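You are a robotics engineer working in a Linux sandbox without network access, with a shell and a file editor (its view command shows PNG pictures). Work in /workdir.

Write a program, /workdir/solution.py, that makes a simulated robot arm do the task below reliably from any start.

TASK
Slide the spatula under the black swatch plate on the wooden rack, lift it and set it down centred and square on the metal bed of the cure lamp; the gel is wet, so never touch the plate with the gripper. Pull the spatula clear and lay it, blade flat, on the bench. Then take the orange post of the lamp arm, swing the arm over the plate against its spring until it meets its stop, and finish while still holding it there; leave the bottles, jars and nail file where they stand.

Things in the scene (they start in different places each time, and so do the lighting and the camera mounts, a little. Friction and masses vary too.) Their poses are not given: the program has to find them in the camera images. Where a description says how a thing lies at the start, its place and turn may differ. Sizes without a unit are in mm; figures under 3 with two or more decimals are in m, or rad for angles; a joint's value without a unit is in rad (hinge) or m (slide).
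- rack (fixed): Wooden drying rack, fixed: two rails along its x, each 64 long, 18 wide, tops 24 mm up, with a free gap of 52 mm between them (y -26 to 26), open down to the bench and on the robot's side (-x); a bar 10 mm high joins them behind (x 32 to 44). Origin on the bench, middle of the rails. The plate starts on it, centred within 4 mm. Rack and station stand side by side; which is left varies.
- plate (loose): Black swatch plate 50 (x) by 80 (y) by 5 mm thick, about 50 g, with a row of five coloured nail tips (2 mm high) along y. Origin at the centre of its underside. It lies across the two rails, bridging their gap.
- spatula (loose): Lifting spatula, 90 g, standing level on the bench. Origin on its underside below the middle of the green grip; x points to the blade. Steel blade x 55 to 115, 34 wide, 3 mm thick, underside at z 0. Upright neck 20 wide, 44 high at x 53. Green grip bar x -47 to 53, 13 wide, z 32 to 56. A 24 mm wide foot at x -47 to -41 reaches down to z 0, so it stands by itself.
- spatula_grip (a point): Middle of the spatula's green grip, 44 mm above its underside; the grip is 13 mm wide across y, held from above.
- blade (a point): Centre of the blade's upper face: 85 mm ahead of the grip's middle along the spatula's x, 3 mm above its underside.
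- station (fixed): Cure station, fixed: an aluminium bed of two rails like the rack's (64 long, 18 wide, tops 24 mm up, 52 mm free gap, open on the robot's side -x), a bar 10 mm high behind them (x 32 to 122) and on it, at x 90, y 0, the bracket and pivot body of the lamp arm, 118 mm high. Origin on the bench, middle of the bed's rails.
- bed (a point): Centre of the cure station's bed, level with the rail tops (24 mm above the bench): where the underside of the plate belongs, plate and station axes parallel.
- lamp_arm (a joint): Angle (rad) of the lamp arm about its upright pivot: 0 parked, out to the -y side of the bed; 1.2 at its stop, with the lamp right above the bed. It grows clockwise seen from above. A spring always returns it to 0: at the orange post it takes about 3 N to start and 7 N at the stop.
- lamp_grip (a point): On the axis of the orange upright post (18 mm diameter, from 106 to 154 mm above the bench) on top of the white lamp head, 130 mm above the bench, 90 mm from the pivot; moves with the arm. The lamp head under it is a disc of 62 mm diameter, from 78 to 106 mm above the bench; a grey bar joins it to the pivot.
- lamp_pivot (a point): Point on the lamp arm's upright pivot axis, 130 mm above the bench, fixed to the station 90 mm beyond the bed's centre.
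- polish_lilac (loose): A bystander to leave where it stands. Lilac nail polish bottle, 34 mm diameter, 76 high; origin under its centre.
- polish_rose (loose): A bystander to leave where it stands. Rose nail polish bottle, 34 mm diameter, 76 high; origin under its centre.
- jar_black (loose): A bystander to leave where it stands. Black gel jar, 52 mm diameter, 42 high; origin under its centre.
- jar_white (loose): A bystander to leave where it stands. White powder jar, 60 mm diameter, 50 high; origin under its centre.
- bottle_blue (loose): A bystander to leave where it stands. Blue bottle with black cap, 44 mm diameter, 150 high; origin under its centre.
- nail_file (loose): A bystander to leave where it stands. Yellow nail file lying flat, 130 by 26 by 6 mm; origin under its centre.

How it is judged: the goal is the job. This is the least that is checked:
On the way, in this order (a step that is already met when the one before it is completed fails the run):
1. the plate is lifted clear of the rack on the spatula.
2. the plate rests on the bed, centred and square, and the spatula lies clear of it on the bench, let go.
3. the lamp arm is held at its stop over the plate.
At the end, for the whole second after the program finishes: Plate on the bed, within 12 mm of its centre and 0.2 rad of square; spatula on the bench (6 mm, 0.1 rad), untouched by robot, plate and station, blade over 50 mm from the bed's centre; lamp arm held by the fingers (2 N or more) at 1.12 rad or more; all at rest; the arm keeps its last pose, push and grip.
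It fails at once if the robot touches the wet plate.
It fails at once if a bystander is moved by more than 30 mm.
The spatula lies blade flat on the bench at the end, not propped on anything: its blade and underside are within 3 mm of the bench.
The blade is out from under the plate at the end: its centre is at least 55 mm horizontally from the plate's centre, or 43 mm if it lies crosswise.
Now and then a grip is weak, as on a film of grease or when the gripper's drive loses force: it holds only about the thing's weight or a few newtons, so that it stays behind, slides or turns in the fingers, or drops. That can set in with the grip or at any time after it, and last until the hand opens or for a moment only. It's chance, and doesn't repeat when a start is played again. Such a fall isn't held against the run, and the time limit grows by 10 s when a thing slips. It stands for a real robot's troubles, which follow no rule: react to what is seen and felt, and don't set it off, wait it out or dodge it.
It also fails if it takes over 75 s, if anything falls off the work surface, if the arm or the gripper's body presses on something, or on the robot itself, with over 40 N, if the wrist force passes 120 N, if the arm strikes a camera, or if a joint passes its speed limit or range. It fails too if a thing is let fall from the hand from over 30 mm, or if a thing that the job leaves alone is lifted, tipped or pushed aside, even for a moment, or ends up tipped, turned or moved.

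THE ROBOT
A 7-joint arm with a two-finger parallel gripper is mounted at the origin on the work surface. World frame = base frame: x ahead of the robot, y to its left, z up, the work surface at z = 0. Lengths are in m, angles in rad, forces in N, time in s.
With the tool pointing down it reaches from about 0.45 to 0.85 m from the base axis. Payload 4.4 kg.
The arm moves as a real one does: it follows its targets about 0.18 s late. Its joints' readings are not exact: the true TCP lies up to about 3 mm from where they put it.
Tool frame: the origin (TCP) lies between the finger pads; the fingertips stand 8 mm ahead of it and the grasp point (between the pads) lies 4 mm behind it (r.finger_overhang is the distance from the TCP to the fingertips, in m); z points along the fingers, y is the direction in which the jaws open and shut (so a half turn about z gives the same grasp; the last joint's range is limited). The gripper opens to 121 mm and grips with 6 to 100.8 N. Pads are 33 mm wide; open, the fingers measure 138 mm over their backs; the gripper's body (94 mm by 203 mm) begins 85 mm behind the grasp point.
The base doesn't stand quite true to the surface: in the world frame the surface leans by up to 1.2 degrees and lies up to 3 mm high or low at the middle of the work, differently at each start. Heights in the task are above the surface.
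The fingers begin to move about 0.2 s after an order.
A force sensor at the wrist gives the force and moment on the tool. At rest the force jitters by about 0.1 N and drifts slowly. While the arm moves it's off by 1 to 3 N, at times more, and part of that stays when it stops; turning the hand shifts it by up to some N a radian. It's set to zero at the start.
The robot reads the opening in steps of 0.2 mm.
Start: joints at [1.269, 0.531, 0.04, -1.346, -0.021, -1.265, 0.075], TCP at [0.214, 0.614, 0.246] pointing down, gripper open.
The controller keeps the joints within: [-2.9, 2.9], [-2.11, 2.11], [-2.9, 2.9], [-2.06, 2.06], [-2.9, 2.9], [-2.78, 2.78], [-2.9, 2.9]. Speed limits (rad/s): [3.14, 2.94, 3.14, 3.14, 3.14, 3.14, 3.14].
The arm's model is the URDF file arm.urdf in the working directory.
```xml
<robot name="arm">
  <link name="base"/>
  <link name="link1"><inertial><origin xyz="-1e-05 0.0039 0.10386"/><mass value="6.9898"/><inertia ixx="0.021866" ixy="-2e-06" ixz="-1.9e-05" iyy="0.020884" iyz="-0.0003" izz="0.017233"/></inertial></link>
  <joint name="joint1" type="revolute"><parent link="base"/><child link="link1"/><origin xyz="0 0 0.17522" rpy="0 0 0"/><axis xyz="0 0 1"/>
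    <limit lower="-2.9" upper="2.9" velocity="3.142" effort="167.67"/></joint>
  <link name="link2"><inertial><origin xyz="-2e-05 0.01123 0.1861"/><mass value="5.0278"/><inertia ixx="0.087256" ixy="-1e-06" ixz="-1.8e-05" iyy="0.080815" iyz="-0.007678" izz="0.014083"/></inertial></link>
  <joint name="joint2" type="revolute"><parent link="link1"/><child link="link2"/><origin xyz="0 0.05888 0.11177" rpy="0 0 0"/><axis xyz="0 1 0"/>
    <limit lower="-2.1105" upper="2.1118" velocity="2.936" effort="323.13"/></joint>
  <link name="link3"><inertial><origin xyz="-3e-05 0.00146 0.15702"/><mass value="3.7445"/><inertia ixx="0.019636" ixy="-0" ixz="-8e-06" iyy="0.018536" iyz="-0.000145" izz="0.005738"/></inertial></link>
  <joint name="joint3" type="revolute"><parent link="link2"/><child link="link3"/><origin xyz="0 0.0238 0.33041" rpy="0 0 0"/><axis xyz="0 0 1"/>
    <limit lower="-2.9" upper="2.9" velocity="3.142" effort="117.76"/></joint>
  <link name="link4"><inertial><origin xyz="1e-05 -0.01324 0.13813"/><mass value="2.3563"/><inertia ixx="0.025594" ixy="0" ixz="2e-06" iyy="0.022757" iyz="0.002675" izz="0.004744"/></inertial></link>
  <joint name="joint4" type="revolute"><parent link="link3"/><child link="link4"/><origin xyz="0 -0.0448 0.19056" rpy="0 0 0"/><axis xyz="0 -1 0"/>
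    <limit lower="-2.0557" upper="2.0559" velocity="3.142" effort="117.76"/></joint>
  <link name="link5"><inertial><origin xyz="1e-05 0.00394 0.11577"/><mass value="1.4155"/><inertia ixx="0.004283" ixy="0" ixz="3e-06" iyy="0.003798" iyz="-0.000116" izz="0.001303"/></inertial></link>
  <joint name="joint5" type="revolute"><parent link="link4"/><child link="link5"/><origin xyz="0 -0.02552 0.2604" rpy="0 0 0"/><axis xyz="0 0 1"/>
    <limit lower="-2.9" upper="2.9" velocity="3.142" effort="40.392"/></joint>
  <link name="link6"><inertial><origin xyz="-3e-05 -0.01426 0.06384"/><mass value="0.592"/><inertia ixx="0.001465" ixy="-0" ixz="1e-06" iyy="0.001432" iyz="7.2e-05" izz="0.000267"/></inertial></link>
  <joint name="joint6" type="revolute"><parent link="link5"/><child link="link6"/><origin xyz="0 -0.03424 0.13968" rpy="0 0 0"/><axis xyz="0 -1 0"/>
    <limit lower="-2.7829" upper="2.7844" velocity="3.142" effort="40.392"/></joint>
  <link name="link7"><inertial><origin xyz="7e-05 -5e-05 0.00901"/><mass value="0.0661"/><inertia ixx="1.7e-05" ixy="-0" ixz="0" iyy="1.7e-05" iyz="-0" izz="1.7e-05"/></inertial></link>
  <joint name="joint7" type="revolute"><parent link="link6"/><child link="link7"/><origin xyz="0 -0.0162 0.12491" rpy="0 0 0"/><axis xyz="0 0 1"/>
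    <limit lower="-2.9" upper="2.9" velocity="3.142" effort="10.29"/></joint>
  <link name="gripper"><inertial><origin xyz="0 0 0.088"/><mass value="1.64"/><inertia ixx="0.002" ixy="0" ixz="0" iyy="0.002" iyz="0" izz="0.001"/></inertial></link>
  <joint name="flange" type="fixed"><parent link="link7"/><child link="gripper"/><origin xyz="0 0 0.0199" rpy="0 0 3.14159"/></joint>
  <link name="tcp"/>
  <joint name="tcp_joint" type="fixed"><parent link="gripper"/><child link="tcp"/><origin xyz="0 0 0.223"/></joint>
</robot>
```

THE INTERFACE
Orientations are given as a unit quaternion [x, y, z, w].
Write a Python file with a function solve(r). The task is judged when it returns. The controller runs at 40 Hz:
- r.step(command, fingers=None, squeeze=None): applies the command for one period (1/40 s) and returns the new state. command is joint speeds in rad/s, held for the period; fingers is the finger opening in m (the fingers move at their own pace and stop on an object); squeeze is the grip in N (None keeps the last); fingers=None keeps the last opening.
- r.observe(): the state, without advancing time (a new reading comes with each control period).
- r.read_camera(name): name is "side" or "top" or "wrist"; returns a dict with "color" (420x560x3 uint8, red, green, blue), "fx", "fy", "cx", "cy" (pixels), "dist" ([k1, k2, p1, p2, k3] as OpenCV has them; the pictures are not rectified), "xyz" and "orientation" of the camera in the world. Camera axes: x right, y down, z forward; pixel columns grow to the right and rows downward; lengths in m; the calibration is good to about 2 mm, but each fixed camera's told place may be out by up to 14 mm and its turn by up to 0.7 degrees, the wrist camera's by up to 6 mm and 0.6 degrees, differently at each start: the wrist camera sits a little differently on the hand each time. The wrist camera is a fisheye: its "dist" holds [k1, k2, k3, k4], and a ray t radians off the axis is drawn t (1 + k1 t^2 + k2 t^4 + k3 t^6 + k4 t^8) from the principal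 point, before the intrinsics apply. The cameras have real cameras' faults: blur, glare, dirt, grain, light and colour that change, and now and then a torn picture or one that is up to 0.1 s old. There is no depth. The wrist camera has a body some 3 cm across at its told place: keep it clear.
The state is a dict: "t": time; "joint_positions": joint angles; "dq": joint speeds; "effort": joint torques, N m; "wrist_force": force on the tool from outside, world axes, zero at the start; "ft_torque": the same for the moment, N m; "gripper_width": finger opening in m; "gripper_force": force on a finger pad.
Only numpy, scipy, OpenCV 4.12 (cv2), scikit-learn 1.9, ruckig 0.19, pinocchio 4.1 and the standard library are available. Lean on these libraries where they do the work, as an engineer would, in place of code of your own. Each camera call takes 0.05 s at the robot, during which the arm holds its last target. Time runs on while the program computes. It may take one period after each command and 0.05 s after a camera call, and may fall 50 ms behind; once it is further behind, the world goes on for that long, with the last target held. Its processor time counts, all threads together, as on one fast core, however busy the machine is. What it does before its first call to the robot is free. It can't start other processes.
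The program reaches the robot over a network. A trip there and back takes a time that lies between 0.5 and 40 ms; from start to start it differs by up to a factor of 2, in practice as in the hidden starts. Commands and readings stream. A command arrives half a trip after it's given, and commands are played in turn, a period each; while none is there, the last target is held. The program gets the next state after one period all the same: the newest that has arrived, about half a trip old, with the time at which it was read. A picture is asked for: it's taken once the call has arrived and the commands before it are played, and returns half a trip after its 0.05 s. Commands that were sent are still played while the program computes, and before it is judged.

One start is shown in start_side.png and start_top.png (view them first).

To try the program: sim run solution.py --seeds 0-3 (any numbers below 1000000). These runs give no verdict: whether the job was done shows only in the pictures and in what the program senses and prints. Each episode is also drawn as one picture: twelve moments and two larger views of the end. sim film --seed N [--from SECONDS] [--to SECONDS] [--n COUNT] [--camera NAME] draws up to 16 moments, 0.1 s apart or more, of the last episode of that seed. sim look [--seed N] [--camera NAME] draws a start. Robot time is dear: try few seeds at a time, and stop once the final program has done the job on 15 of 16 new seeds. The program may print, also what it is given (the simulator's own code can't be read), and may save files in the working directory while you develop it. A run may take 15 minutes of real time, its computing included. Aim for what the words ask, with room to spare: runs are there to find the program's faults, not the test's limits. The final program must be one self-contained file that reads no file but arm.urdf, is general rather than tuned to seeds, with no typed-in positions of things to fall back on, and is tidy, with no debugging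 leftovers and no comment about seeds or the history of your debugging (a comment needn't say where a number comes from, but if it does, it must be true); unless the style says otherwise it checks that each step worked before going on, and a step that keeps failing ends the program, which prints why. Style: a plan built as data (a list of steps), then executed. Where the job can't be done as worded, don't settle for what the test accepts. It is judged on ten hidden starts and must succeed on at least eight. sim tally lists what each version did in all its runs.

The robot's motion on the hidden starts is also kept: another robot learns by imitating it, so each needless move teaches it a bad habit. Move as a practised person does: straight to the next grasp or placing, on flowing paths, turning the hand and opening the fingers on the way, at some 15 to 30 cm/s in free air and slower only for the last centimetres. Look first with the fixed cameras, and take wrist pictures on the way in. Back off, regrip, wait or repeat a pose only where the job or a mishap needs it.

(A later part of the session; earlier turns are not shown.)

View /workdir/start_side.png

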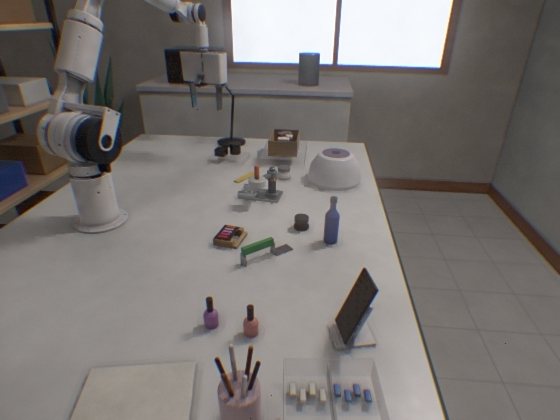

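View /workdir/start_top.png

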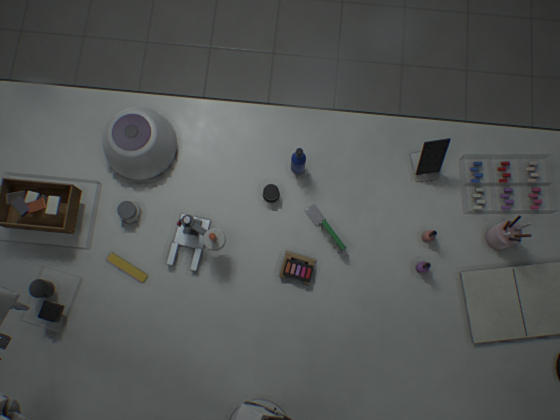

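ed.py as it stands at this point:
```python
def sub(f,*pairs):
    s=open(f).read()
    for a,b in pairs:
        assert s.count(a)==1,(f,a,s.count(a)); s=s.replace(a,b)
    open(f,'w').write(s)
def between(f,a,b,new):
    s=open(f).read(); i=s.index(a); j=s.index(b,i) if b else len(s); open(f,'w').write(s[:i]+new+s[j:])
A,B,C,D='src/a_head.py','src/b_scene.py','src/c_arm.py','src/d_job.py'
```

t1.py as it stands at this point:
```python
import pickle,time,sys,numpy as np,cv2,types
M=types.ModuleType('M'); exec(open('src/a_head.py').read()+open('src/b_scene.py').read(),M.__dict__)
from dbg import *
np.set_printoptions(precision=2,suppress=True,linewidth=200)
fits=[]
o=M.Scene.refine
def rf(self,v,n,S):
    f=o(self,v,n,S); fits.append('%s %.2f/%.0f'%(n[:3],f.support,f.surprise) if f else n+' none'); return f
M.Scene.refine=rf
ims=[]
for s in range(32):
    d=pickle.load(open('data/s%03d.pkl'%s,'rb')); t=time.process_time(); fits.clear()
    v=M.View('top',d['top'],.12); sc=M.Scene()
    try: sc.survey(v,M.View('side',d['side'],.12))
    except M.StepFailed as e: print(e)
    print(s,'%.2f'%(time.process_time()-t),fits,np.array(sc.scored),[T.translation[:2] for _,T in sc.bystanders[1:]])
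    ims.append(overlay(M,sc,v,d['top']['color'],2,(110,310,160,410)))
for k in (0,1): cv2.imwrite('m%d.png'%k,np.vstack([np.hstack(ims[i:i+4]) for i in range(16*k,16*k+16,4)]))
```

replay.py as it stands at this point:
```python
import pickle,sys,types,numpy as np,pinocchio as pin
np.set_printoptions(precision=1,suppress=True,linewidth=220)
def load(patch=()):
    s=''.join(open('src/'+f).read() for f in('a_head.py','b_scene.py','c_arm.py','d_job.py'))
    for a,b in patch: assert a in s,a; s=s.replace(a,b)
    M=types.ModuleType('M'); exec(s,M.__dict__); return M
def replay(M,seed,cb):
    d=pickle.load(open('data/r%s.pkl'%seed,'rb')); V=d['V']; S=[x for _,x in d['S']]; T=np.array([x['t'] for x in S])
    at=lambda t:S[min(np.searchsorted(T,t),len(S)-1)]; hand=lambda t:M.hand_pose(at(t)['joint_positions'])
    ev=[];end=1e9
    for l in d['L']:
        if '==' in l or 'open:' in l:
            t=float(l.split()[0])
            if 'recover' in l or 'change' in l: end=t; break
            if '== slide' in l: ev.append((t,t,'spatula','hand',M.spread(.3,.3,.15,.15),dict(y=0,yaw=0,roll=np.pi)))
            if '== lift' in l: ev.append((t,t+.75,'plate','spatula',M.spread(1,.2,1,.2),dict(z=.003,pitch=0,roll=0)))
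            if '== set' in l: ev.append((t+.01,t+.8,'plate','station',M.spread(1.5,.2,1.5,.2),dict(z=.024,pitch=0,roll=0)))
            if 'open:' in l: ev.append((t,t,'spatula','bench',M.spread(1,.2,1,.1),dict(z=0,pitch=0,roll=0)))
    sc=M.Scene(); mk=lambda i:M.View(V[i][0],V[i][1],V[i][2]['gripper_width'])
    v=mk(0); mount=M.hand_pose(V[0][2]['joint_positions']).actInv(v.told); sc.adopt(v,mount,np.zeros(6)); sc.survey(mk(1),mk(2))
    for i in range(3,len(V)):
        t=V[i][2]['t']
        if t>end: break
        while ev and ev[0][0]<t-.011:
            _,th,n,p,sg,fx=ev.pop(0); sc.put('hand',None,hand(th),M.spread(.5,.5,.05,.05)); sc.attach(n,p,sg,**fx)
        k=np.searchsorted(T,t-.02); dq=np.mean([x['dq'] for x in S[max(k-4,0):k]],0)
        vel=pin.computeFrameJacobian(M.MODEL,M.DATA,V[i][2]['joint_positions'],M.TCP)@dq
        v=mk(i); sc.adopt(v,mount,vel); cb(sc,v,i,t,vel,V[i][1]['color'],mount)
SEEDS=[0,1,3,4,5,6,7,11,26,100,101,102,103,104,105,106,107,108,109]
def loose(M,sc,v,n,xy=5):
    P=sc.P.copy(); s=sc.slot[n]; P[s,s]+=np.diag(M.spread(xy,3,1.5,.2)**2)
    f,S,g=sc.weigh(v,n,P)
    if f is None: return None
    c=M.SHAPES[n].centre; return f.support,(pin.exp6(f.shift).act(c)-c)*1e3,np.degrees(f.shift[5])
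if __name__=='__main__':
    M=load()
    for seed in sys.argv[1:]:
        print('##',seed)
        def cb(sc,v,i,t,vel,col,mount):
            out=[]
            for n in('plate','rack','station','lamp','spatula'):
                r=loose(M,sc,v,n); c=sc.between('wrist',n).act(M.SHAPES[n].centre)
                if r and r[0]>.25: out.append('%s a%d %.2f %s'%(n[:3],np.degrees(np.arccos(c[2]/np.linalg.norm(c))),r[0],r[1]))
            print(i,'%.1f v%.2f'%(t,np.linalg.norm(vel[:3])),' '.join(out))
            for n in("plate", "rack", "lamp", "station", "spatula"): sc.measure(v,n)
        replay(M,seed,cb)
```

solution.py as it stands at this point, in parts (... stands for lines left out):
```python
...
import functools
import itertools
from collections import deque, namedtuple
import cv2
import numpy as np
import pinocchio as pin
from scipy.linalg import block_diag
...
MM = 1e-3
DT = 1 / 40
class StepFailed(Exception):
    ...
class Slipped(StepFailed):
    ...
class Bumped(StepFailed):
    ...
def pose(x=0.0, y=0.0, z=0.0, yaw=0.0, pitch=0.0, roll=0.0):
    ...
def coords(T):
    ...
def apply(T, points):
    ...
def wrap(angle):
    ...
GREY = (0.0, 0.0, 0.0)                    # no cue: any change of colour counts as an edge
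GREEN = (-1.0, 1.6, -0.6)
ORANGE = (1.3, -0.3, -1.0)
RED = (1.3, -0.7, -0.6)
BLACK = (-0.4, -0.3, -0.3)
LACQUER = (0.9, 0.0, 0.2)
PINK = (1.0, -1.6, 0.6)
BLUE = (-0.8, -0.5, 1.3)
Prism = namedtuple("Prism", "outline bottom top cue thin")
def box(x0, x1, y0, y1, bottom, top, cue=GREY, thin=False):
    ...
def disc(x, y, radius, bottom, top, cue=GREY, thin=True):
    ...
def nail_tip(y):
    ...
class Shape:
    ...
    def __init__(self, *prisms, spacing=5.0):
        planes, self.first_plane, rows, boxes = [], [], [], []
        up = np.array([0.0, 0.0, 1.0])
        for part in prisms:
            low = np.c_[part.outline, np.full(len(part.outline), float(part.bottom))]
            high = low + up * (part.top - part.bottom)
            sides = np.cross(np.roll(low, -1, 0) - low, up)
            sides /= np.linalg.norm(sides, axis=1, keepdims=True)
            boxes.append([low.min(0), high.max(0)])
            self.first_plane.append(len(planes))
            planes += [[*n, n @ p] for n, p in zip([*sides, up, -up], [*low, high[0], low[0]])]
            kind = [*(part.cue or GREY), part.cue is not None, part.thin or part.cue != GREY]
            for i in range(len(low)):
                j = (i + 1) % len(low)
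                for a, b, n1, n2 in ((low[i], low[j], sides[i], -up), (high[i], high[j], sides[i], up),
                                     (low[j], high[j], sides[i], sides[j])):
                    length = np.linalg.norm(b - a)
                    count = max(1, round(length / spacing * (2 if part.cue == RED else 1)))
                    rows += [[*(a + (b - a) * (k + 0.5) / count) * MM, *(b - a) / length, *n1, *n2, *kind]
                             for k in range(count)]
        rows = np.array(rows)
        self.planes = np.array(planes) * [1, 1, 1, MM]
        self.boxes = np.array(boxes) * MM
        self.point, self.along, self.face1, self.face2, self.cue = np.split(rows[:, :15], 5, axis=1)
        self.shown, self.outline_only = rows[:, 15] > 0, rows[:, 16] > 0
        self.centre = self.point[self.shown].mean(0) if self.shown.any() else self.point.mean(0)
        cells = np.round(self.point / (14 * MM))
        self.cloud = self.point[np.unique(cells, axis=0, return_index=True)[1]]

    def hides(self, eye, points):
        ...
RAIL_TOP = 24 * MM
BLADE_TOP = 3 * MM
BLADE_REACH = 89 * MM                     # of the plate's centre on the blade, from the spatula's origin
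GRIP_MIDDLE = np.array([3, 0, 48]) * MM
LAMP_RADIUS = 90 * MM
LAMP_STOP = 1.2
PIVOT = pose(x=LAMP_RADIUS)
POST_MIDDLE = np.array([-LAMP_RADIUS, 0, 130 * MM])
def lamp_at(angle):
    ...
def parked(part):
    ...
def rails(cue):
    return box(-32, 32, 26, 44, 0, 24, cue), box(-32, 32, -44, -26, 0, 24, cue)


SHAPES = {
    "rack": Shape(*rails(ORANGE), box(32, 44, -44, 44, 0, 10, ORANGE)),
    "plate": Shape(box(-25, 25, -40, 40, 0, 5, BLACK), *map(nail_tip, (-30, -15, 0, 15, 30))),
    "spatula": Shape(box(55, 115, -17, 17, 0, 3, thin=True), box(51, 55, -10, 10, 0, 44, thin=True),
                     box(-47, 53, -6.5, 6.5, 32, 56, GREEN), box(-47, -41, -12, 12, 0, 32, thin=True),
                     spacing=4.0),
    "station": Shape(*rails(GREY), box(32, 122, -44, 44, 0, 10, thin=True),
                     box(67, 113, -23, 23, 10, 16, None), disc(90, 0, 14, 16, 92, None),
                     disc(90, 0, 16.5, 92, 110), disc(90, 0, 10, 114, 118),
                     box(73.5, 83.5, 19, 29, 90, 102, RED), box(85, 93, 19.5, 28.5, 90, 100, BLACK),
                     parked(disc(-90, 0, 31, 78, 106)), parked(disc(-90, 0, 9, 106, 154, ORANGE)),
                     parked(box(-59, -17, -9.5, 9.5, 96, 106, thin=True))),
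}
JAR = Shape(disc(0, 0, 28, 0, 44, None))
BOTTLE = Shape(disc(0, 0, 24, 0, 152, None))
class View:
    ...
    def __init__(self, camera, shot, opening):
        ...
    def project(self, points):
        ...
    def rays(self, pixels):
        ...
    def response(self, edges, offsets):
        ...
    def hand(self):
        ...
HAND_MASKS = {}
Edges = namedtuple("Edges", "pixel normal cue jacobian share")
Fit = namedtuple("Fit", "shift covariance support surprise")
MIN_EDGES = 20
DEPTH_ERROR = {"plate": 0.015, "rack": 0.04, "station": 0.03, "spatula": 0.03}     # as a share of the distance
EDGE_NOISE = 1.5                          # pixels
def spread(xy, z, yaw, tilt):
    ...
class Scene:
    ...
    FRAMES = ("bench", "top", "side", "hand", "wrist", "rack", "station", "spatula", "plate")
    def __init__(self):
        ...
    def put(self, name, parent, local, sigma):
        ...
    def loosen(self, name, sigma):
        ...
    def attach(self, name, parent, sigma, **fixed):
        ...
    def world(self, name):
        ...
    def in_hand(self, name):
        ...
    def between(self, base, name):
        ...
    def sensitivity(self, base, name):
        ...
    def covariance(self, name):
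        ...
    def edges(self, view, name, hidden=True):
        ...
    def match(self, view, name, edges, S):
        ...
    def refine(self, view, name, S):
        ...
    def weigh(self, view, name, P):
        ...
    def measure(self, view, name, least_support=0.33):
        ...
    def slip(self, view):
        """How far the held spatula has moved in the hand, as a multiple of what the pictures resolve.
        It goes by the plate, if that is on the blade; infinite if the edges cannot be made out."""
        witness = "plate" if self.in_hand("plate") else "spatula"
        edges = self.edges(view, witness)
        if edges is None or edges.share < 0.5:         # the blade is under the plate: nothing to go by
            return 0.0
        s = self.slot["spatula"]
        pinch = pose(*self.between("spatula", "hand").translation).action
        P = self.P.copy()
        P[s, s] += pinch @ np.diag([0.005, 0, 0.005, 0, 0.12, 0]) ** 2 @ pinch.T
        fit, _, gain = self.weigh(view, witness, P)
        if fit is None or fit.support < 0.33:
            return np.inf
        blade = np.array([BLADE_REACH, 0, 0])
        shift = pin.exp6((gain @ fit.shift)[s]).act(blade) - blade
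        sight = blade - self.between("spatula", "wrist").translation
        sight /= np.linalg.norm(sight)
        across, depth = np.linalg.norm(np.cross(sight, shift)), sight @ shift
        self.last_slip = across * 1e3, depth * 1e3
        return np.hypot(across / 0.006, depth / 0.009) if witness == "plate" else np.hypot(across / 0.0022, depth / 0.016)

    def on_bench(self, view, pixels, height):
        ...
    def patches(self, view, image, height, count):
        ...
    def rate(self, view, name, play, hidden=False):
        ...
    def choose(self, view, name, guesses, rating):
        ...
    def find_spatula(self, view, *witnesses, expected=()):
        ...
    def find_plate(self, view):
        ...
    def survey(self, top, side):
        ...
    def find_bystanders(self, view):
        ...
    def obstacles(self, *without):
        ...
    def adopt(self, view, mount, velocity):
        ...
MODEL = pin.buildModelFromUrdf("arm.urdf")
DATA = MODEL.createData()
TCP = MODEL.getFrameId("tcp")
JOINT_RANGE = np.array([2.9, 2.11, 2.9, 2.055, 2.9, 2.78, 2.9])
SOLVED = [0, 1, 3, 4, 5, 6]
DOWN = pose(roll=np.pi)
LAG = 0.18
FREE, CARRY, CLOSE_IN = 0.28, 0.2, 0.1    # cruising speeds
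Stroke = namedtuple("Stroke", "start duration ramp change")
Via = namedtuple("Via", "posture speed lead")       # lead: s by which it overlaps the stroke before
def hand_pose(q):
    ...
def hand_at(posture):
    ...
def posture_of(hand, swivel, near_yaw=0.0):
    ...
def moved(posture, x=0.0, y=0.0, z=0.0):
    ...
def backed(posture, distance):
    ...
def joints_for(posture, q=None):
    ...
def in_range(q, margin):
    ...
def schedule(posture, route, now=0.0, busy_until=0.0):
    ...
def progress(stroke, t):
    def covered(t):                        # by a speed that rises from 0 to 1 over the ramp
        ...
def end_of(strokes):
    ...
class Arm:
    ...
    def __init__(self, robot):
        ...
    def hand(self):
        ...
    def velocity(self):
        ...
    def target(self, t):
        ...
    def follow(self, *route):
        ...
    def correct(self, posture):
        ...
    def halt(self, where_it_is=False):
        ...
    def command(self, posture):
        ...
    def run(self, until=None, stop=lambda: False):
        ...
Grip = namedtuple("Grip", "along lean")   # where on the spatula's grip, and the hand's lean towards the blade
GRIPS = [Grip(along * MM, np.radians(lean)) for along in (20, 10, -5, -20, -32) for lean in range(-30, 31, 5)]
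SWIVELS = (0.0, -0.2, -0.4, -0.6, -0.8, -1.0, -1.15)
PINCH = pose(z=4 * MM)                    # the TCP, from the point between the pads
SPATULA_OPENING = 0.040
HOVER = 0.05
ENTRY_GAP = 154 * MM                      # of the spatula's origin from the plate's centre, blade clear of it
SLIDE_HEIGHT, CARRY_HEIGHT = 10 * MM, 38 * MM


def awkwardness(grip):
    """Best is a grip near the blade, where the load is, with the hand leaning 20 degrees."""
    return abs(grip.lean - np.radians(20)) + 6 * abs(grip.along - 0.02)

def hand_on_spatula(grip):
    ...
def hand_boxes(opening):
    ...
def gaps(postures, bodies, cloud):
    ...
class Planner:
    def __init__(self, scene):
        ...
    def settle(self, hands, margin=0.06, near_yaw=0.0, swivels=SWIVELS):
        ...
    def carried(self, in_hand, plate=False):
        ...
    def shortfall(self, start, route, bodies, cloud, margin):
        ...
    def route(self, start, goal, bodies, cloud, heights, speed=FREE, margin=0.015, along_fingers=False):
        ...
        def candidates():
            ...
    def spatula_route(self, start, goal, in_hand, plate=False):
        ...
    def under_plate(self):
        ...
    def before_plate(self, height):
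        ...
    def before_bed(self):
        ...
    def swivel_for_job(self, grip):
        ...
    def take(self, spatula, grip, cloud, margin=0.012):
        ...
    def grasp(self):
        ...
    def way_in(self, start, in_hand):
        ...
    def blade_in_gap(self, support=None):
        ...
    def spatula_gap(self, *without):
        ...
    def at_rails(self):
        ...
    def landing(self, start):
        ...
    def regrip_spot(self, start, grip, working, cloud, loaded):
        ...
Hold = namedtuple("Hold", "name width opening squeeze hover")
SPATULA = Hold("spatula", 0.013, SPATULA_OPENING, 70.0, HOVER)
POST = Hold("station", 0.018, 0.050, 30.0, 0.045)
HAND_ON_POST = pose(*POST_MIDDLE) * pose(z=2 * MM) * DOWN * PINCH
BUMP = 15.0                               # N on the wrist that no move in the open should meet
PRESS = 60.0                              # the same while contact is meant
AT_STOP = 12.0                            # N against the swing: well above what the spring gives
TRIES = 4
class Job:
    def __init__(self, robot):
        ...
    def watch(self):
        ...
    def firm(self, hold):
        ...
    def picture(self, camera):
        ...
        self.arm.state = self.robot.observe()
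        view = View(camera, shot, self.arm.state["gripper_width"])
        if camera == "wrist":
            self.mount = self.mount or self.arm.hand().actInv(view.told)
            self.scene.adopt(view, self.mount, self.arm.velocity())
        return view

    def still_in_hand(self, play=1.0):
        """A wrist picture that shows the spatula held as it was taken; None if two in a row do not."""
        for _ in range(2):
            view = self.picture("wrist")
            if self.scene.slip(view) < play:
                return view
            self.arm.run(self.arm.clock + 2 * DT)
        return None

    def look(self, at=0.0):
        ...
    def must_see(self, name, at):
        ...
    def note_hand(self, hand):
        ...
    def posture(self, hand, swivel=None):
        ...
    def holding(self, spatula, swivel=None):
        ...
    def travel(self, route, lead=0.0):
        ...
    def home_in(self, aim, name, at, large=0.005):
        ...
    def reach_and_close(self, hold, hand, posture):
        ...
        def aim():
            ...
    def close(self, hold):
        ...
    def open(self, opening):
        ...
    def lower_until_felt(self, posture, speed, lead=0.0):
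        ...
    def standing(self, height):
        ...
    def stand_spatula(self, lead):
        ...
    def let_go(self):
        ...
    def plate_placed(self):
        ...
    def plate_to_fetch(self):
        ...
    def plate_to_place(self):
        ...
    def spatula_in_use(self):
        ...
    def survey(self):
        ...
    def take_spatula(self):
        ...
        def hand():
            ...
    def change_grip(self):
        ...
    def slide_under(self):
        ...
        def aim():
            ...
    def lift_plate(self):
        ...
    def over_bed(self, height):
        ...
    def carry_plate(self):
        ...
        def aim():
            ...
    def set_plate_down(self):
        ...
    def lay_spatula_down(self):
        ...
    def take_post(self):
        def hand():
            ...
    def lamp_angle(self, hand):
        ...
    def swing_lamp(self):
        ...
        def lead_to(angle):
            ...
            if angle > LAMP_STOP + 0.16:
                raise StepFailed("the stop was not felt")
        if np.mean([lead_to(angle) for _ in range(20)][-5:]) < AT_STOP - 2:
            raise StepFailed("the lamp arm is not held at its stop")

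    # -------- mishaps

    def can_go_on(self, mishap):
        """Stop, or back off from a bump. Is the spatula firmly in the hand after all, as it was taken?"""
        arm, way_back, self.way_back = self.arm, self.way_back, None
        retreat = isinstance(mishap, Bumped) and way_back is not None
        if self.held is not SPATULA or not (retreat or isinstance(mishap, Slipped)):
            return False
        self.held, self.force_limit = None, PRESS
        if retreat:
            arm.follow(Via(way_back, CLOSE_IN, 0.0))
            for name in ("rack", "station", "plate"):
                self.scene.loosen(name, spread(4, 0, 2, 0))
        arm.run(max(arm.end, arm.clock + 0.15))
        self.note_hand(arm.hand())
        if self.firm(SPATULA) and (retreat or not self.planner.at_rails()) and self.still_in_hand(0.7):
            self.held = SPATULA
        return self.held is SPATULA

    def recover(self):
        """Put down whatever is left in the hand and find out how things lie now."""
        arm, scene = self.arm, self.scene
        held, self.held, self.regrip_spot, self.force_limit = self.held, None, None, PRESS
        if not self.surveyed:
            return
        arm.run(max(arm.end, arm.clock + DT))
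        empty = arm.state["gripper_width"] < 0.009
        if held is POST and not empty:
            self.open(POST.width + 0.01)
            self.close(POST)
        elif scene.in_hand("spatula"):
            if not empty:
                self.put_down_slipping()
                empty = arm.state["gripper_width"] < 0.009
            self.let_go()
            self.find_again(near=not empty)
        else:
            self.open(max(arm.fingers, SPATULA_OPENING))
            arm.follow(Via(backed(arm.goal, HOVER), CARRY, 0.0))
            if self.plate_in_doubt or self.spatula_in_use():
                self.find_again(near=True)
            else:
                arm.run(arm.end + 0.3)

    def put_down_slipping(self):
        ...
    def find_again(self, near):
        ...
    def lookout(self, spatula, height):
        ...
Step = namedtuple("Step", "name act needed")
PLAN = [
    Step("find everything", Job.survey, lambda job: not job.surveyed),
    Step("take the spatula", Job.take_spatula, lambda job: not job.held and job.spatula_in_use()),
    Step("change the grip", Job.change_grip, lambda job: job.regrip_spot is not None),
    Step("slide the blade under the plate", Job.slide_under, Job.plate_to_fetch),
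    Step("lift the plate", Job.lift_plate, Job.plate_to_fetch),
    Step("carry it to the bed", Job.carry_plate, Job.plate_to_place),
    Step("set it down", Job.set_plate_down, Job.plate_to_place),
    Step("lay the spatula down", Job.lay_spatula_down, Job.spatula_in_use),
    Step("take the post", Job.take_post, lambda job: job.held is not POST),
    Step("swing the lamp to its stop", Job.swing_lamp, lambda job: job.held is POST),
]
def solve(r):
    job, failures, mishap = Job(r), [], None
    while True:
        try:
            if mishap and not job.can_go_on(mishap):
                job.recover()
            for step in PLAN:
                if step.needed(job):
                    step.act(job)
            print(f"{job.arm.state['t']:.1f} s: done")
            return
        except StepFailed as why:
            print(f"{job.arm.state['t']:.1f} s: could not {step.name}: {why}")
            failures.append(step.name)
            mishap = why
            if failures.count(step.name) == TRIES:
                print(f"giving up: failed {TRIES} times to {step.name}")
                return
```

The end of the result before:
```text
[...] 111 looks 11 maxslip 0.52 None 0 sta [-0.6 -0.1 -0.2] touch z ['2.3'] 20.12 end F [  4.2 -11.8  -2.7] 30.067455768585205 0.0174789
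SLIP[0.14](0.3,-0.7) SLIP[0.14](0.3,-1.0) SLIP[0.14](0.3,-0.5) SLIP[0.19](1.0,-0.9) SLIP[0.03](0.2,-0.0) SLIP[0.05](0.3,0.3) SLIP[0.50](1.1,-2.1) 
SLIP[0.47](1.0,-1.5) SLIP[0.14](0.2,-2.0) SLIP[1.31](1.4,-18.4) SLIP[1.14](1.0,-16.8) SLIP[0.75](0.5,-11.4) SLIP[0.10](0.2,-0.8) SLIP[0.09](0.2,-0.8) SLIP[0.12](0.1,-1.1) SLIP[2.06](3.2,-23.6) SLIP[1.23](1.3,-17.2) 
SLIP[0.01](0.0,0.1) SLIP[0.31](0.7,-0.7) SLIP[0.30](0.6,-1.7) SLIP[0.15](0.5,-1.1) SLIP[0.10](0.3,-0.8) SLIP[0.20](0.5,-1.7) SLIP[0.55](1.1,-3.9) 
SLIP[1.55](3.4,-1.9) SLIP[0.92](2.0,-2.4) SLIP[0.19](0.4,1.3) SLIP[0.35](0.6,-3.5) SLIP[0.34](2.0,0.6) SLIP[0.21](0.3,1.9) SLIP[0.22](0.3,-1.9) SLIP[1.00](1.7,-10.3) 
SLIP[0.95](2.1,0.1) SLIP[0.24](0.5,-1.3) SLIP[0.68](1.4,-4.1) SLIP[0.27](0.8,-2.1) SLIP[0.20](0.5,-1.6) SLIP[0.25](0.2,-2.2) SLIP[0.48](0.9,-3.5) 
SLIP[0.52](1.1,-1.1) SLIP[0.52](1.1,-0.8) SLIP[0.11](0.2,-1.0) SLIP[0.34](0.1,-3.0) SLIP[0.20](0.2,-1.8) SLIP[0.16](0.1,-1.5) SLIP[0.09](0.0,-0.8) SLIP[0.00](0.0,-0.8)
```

```bash
cd /workdir; python - <<'E'
import pickle,numpy as np,cv2
rows=[]
for s in (105,3,110):
    d=pickle.load(open('data/r%d.pkl'%s,'rb')); r=[]
    print([l[:75] for l in d['L'] if 'SLIP' in l][:4])
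    for i in range(5,13):
        c=d['V'][i][1]['color']; im=np.clip(c[110:270,240:320,::-1]*(150/np.median(c[100:250,140:420])),0,255).astype('u1'); im=cv2.resize(im,None,fx=3,fy=3,interpolation=cv2.INTER_CUBIC); im[::30,::4]=(0,255,255); cv2.putText(im,'%d'%i,(5,470),0,.7,(0,0,255),2); r.append(im)
    rows.append(np.hstack(r))
cv2.imwrite('m.png',np.vstack(rows))
E
```

View /workdir/m.png

```text
[' 6.23 look#6 v0.27 spa 0.71/5 SLIP[0.47](1.0,-1.5) spa 0.71/5 | plate rac [', ' 6.89 look#7 v0.28 spa 0.77/2 SLIP[0.14](0.2,-2.0) pla 0.26/1 rac 0.30/1 sp', ' 7.46 look#9 v0.05 spa 0.66/5 SLIP[1.31](1.4,-18.4) spa 0.65/3 SLIP[1.14](1', '11.68 look#13 v0.02 spa 0.67/2 SLIP[0.75](0.5,-11.4) pla 0.74/0 rac 0.62/0 ']
[' 6.78 look#7 v0.13 spa 0.59/1 SLIP[1.55](3.4,-1.9) spa 0.55/0 SLIP[0.92](2.', ' 8.33 look#8 v0.04 spa 0.71/0 SLIP[0.19](0.4,1.3) pla 0.70/1 rac 0.54/0 spa', ' 8.75 look#9 v0.08 spa 0.72/2 SLIP[0.35](0.6,-3.5) pla 0.75/0 rac 0.59/0 sp', '10.38 look#10 v0.05 pla 0.87/1 SLIP[0.34](2.0,0.6) pla 0.86/3 rac 0.55/0 | ']
[' 7.86 look#6 v0.07 spa 0.64/1 SLIP[0.95](2.1,0.1) pla 0.59/1 rac 0.46/0 sta', '11.83 look#9 v0.23 spa 0.71/0 SLIP[0.24](0.5,-1.3) pla 0.38/1 rac 0.29/2 sp', '12.69 look#10 v0.09 spa 0.67/1 SLIP[0.68](1.4,-4.1) pla 0.81/0 rac 0.60/0 s', '14.32 look#11 v0.05 pla 0.86/1 SLIP[0.27](0.8,-2.1) pla 0.85/1 rac 0.59/0 s']
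```

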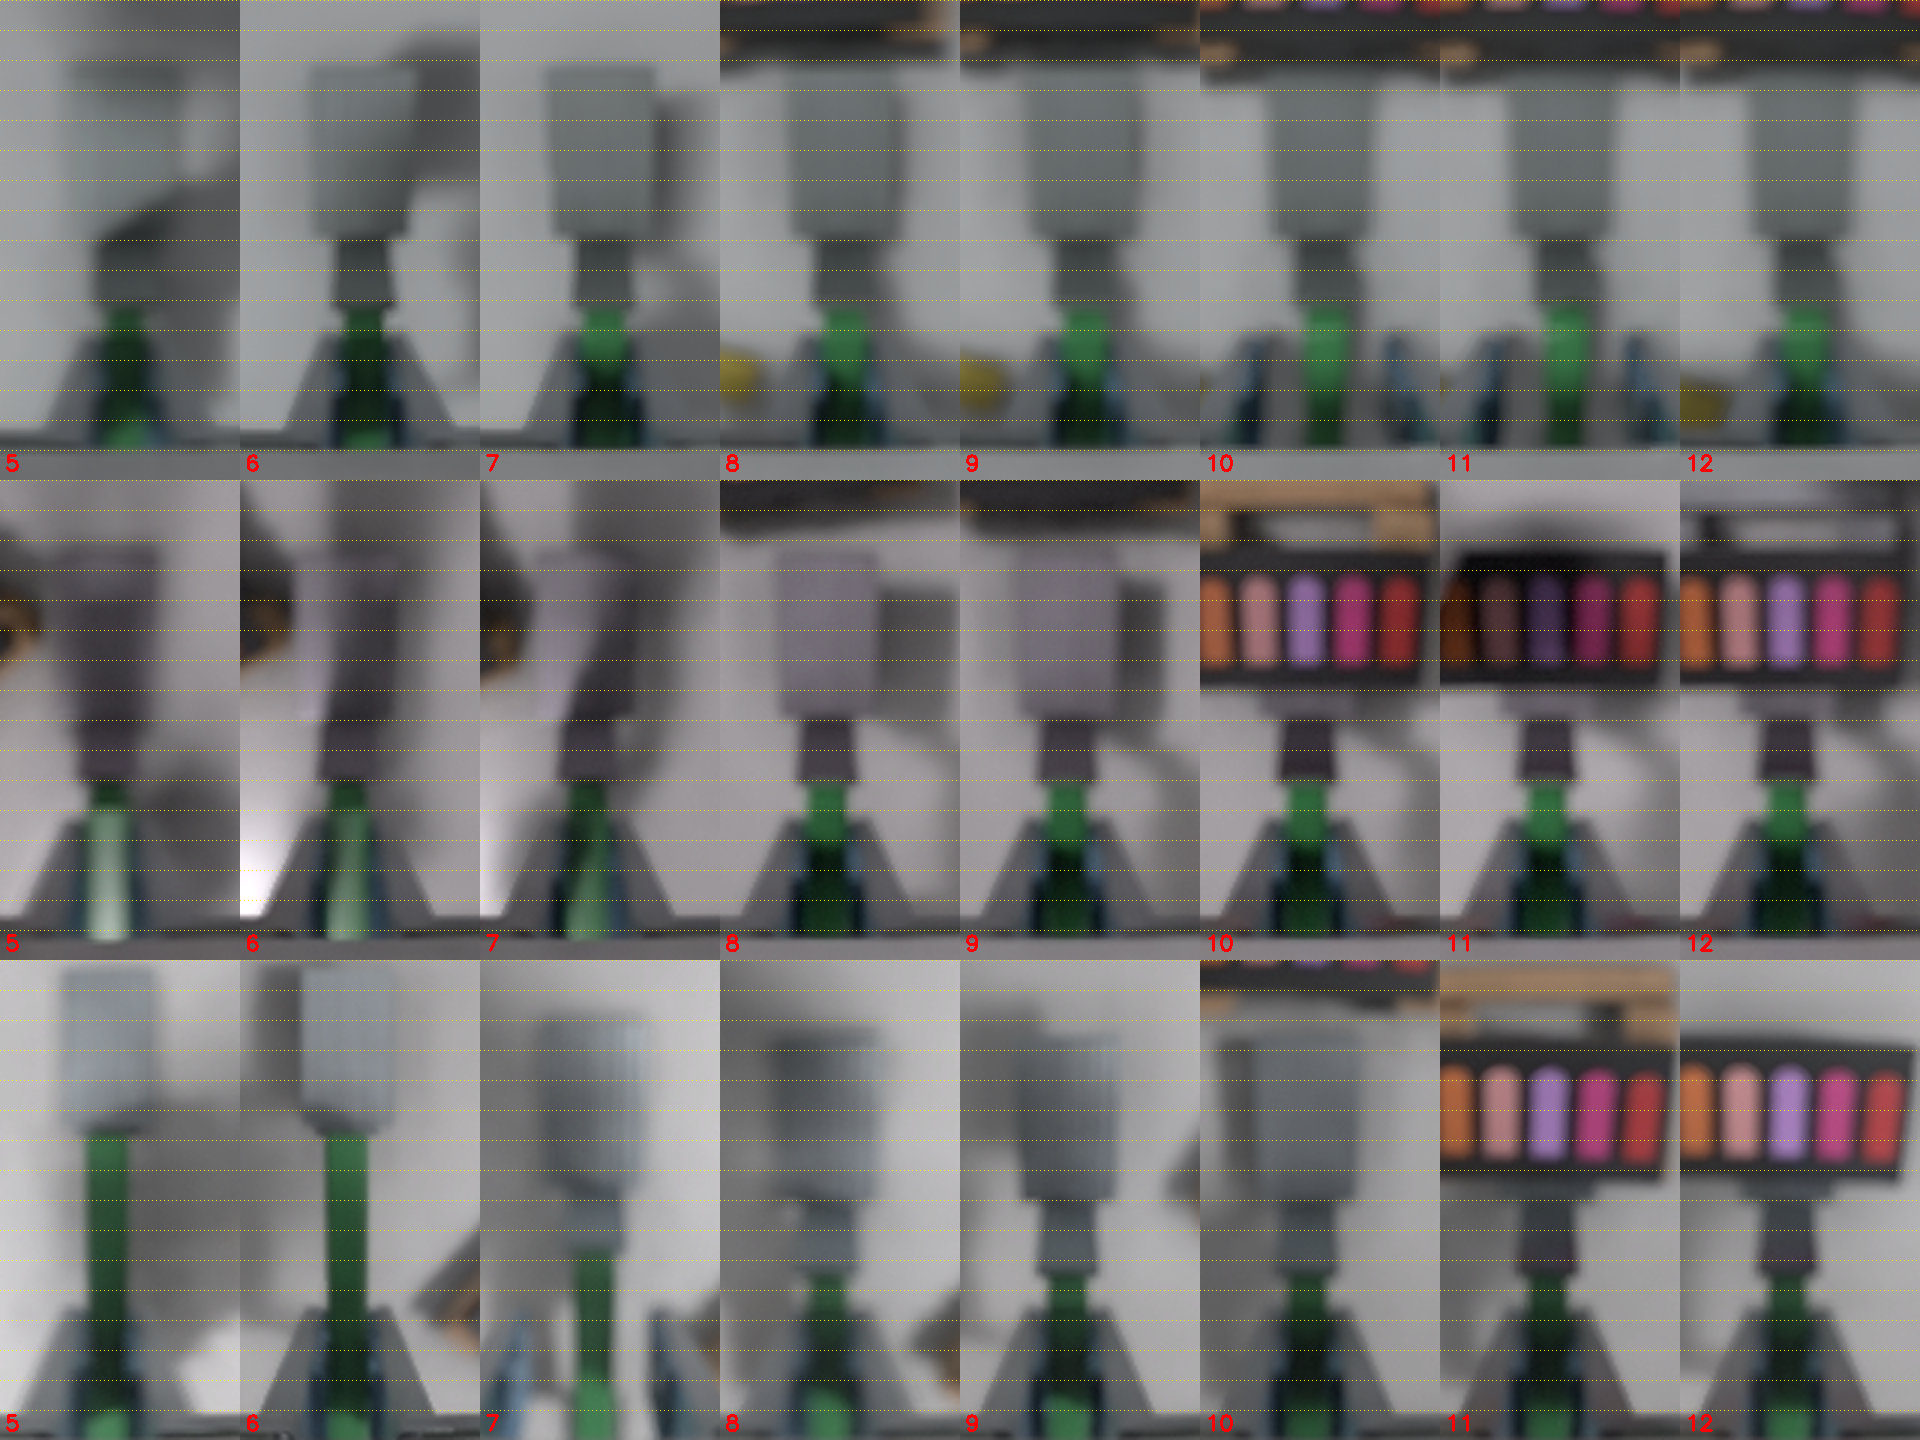

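```bash
cd /workdir; python - <<'E'
from ed import *
sub(A,('''                     spacing=4.0),''','''                     box(49, 53, -6.5, 6.5, 44.5, 56, GREEN), spacing=4.0),'''),
('(2 if part.cue == RED else 1)','(3 if part.cue in (RED, GREEN) and length < 15 else 1)'))
sub(B,('np.hypot(across / 0.0022, depth / 0.016)','np.hypot(across / 0.0026, depth / 0.04)'))
sub(C,('SLIDE_HEIGHT, CARRY_HEIGHT = 10 * MM','SLIDE_HEIGHT, CARRY_HEIGHT = 9 * MM'))
between(D,'    def can_go_on','    def recover','''    def backs_off(self, mishap):
        """After a bump at the rails, go back a little. True if the spatula is still held as it was taken."""
        arm, way_back, self.way_back = self.arm, self.way_back, None
        if way_back is None or not isinstance(mishap, Bumped):
            return False
        self.force_limit = PRESS
        arm.follow(Via(way_back, CLOSE_IN, 0.0))
        for name in ("rack", "station", "plate"):
            self.scene.loosen(name, spread(4, 0, 2, 0))
        arm.run()
        return self.still_in_hand() is not None

''')
sub(D,('job.can_go_on(mishap)','job.backs_off(mishap)'),('still_in_hand(self, play=1.0)','still_in_hand(self)'),('slip(view) < play','slip(view) < 1'),
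('arm.run(max(arm.end, arm.clock + DT))','arm.run(max(arm.end, arm.clock + 0.2))'))
s=open('replay.py').read().replace("ev.append((t,t,'spatula','hand'","ev.append((t-.1,t,'spatula','hand'"); open('replay.py','w').write(s)
E
cat > t7.py <<'E'
from replay import *
M=load()
for seed in (104,105,2,3,111):
    out=[]; ref=[0]
    def cb(sc,v,i,t,vel,col,mount):
        if sc.in_hand('spatula'):
            if ref[0]:
                x=sc.slip(v); o='%s%.2f(%.1f,%.0f)'%('P' if sc.in_hand('plate') else '',x,*sc.last_slip)
                if not sc.in_hand('plate'):
                    h=sc.local['spatula']; pz=M.pose(*sc.between('spatula','hand').translation); r=[]
                    for a in(-.12,.12): sc.local['spatula']=h*pz*M.pose(pitch=a)*pz.inverse(); r.append(sc.slip(v))
                    sc.local['spatula']=h; o+='{%.1f %.1f}'%tuple(r)
                out.append(o)
            ref[0]=1
        for n in("plate", "rack", "station", "spatula"): sc.measure(v,n)
    replay(M,seed,cb); print(seed,*out)
E
OMP_NUM_THREADS=1 python t7.py; OMP_NUM_THREADS=1 python t1.py | cut -c1-200 | awk '{print}' | grep -c "spa 0"; OMP_NUM_THREADS=1 python t1.py | grep -i "not to"
```

```text
104 0.09(0.2,-1){0.4 0.8} 0.21(0.6,-1){0.4 1.0} 0.28(0.7,-0){0.3 0.8} P0.25(1.0,-2) P0.06(0.2,-0) P0.05(0.3,-0) 0.55(1.4,-2){0.3 0.6}
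105 0.03(0.1,-0){0.5 0.8} 0.14(0.4,-1){0.4 0.9} 0.20(0.5,-3){0.2 0.8} 0.09(0.1,-3){0.4 0.8}
2 0.11(0.3,1){0.4 0.7} 0.11(0.3,1){0.6 0.8} 0.15(0.4,0){0.7 0.6} P0.22(1.0,-1) P0.10(0.3,-1) P0.20(0.5,-2) 0.42(1.1,-2){0.3 0.2}
3 0.58(1.5,2){0.2 0.5} 0.62(1.6,3){0.9 0.1} 0.28(0.7,1){0.2 0.6} 0.12(0.2,-4){0.5 0.6} P0.36(2.1,0) P0.21(0.3,2) P0.22(0.4,-2) 0.34(0.9,4){1.6 0.3}
111 0.01(0.0,0){0.5 0.5} 0.05(0.1,-1){0.6 0.5} 0.57(1.5,3){0.2 0.1} P0.43(0.4,-4) P0.28(0.3,-3) P0.25(0.2,-2) P0.17(0.0,-2) 0.11(0.3,0){0.3 1.4}
32
```

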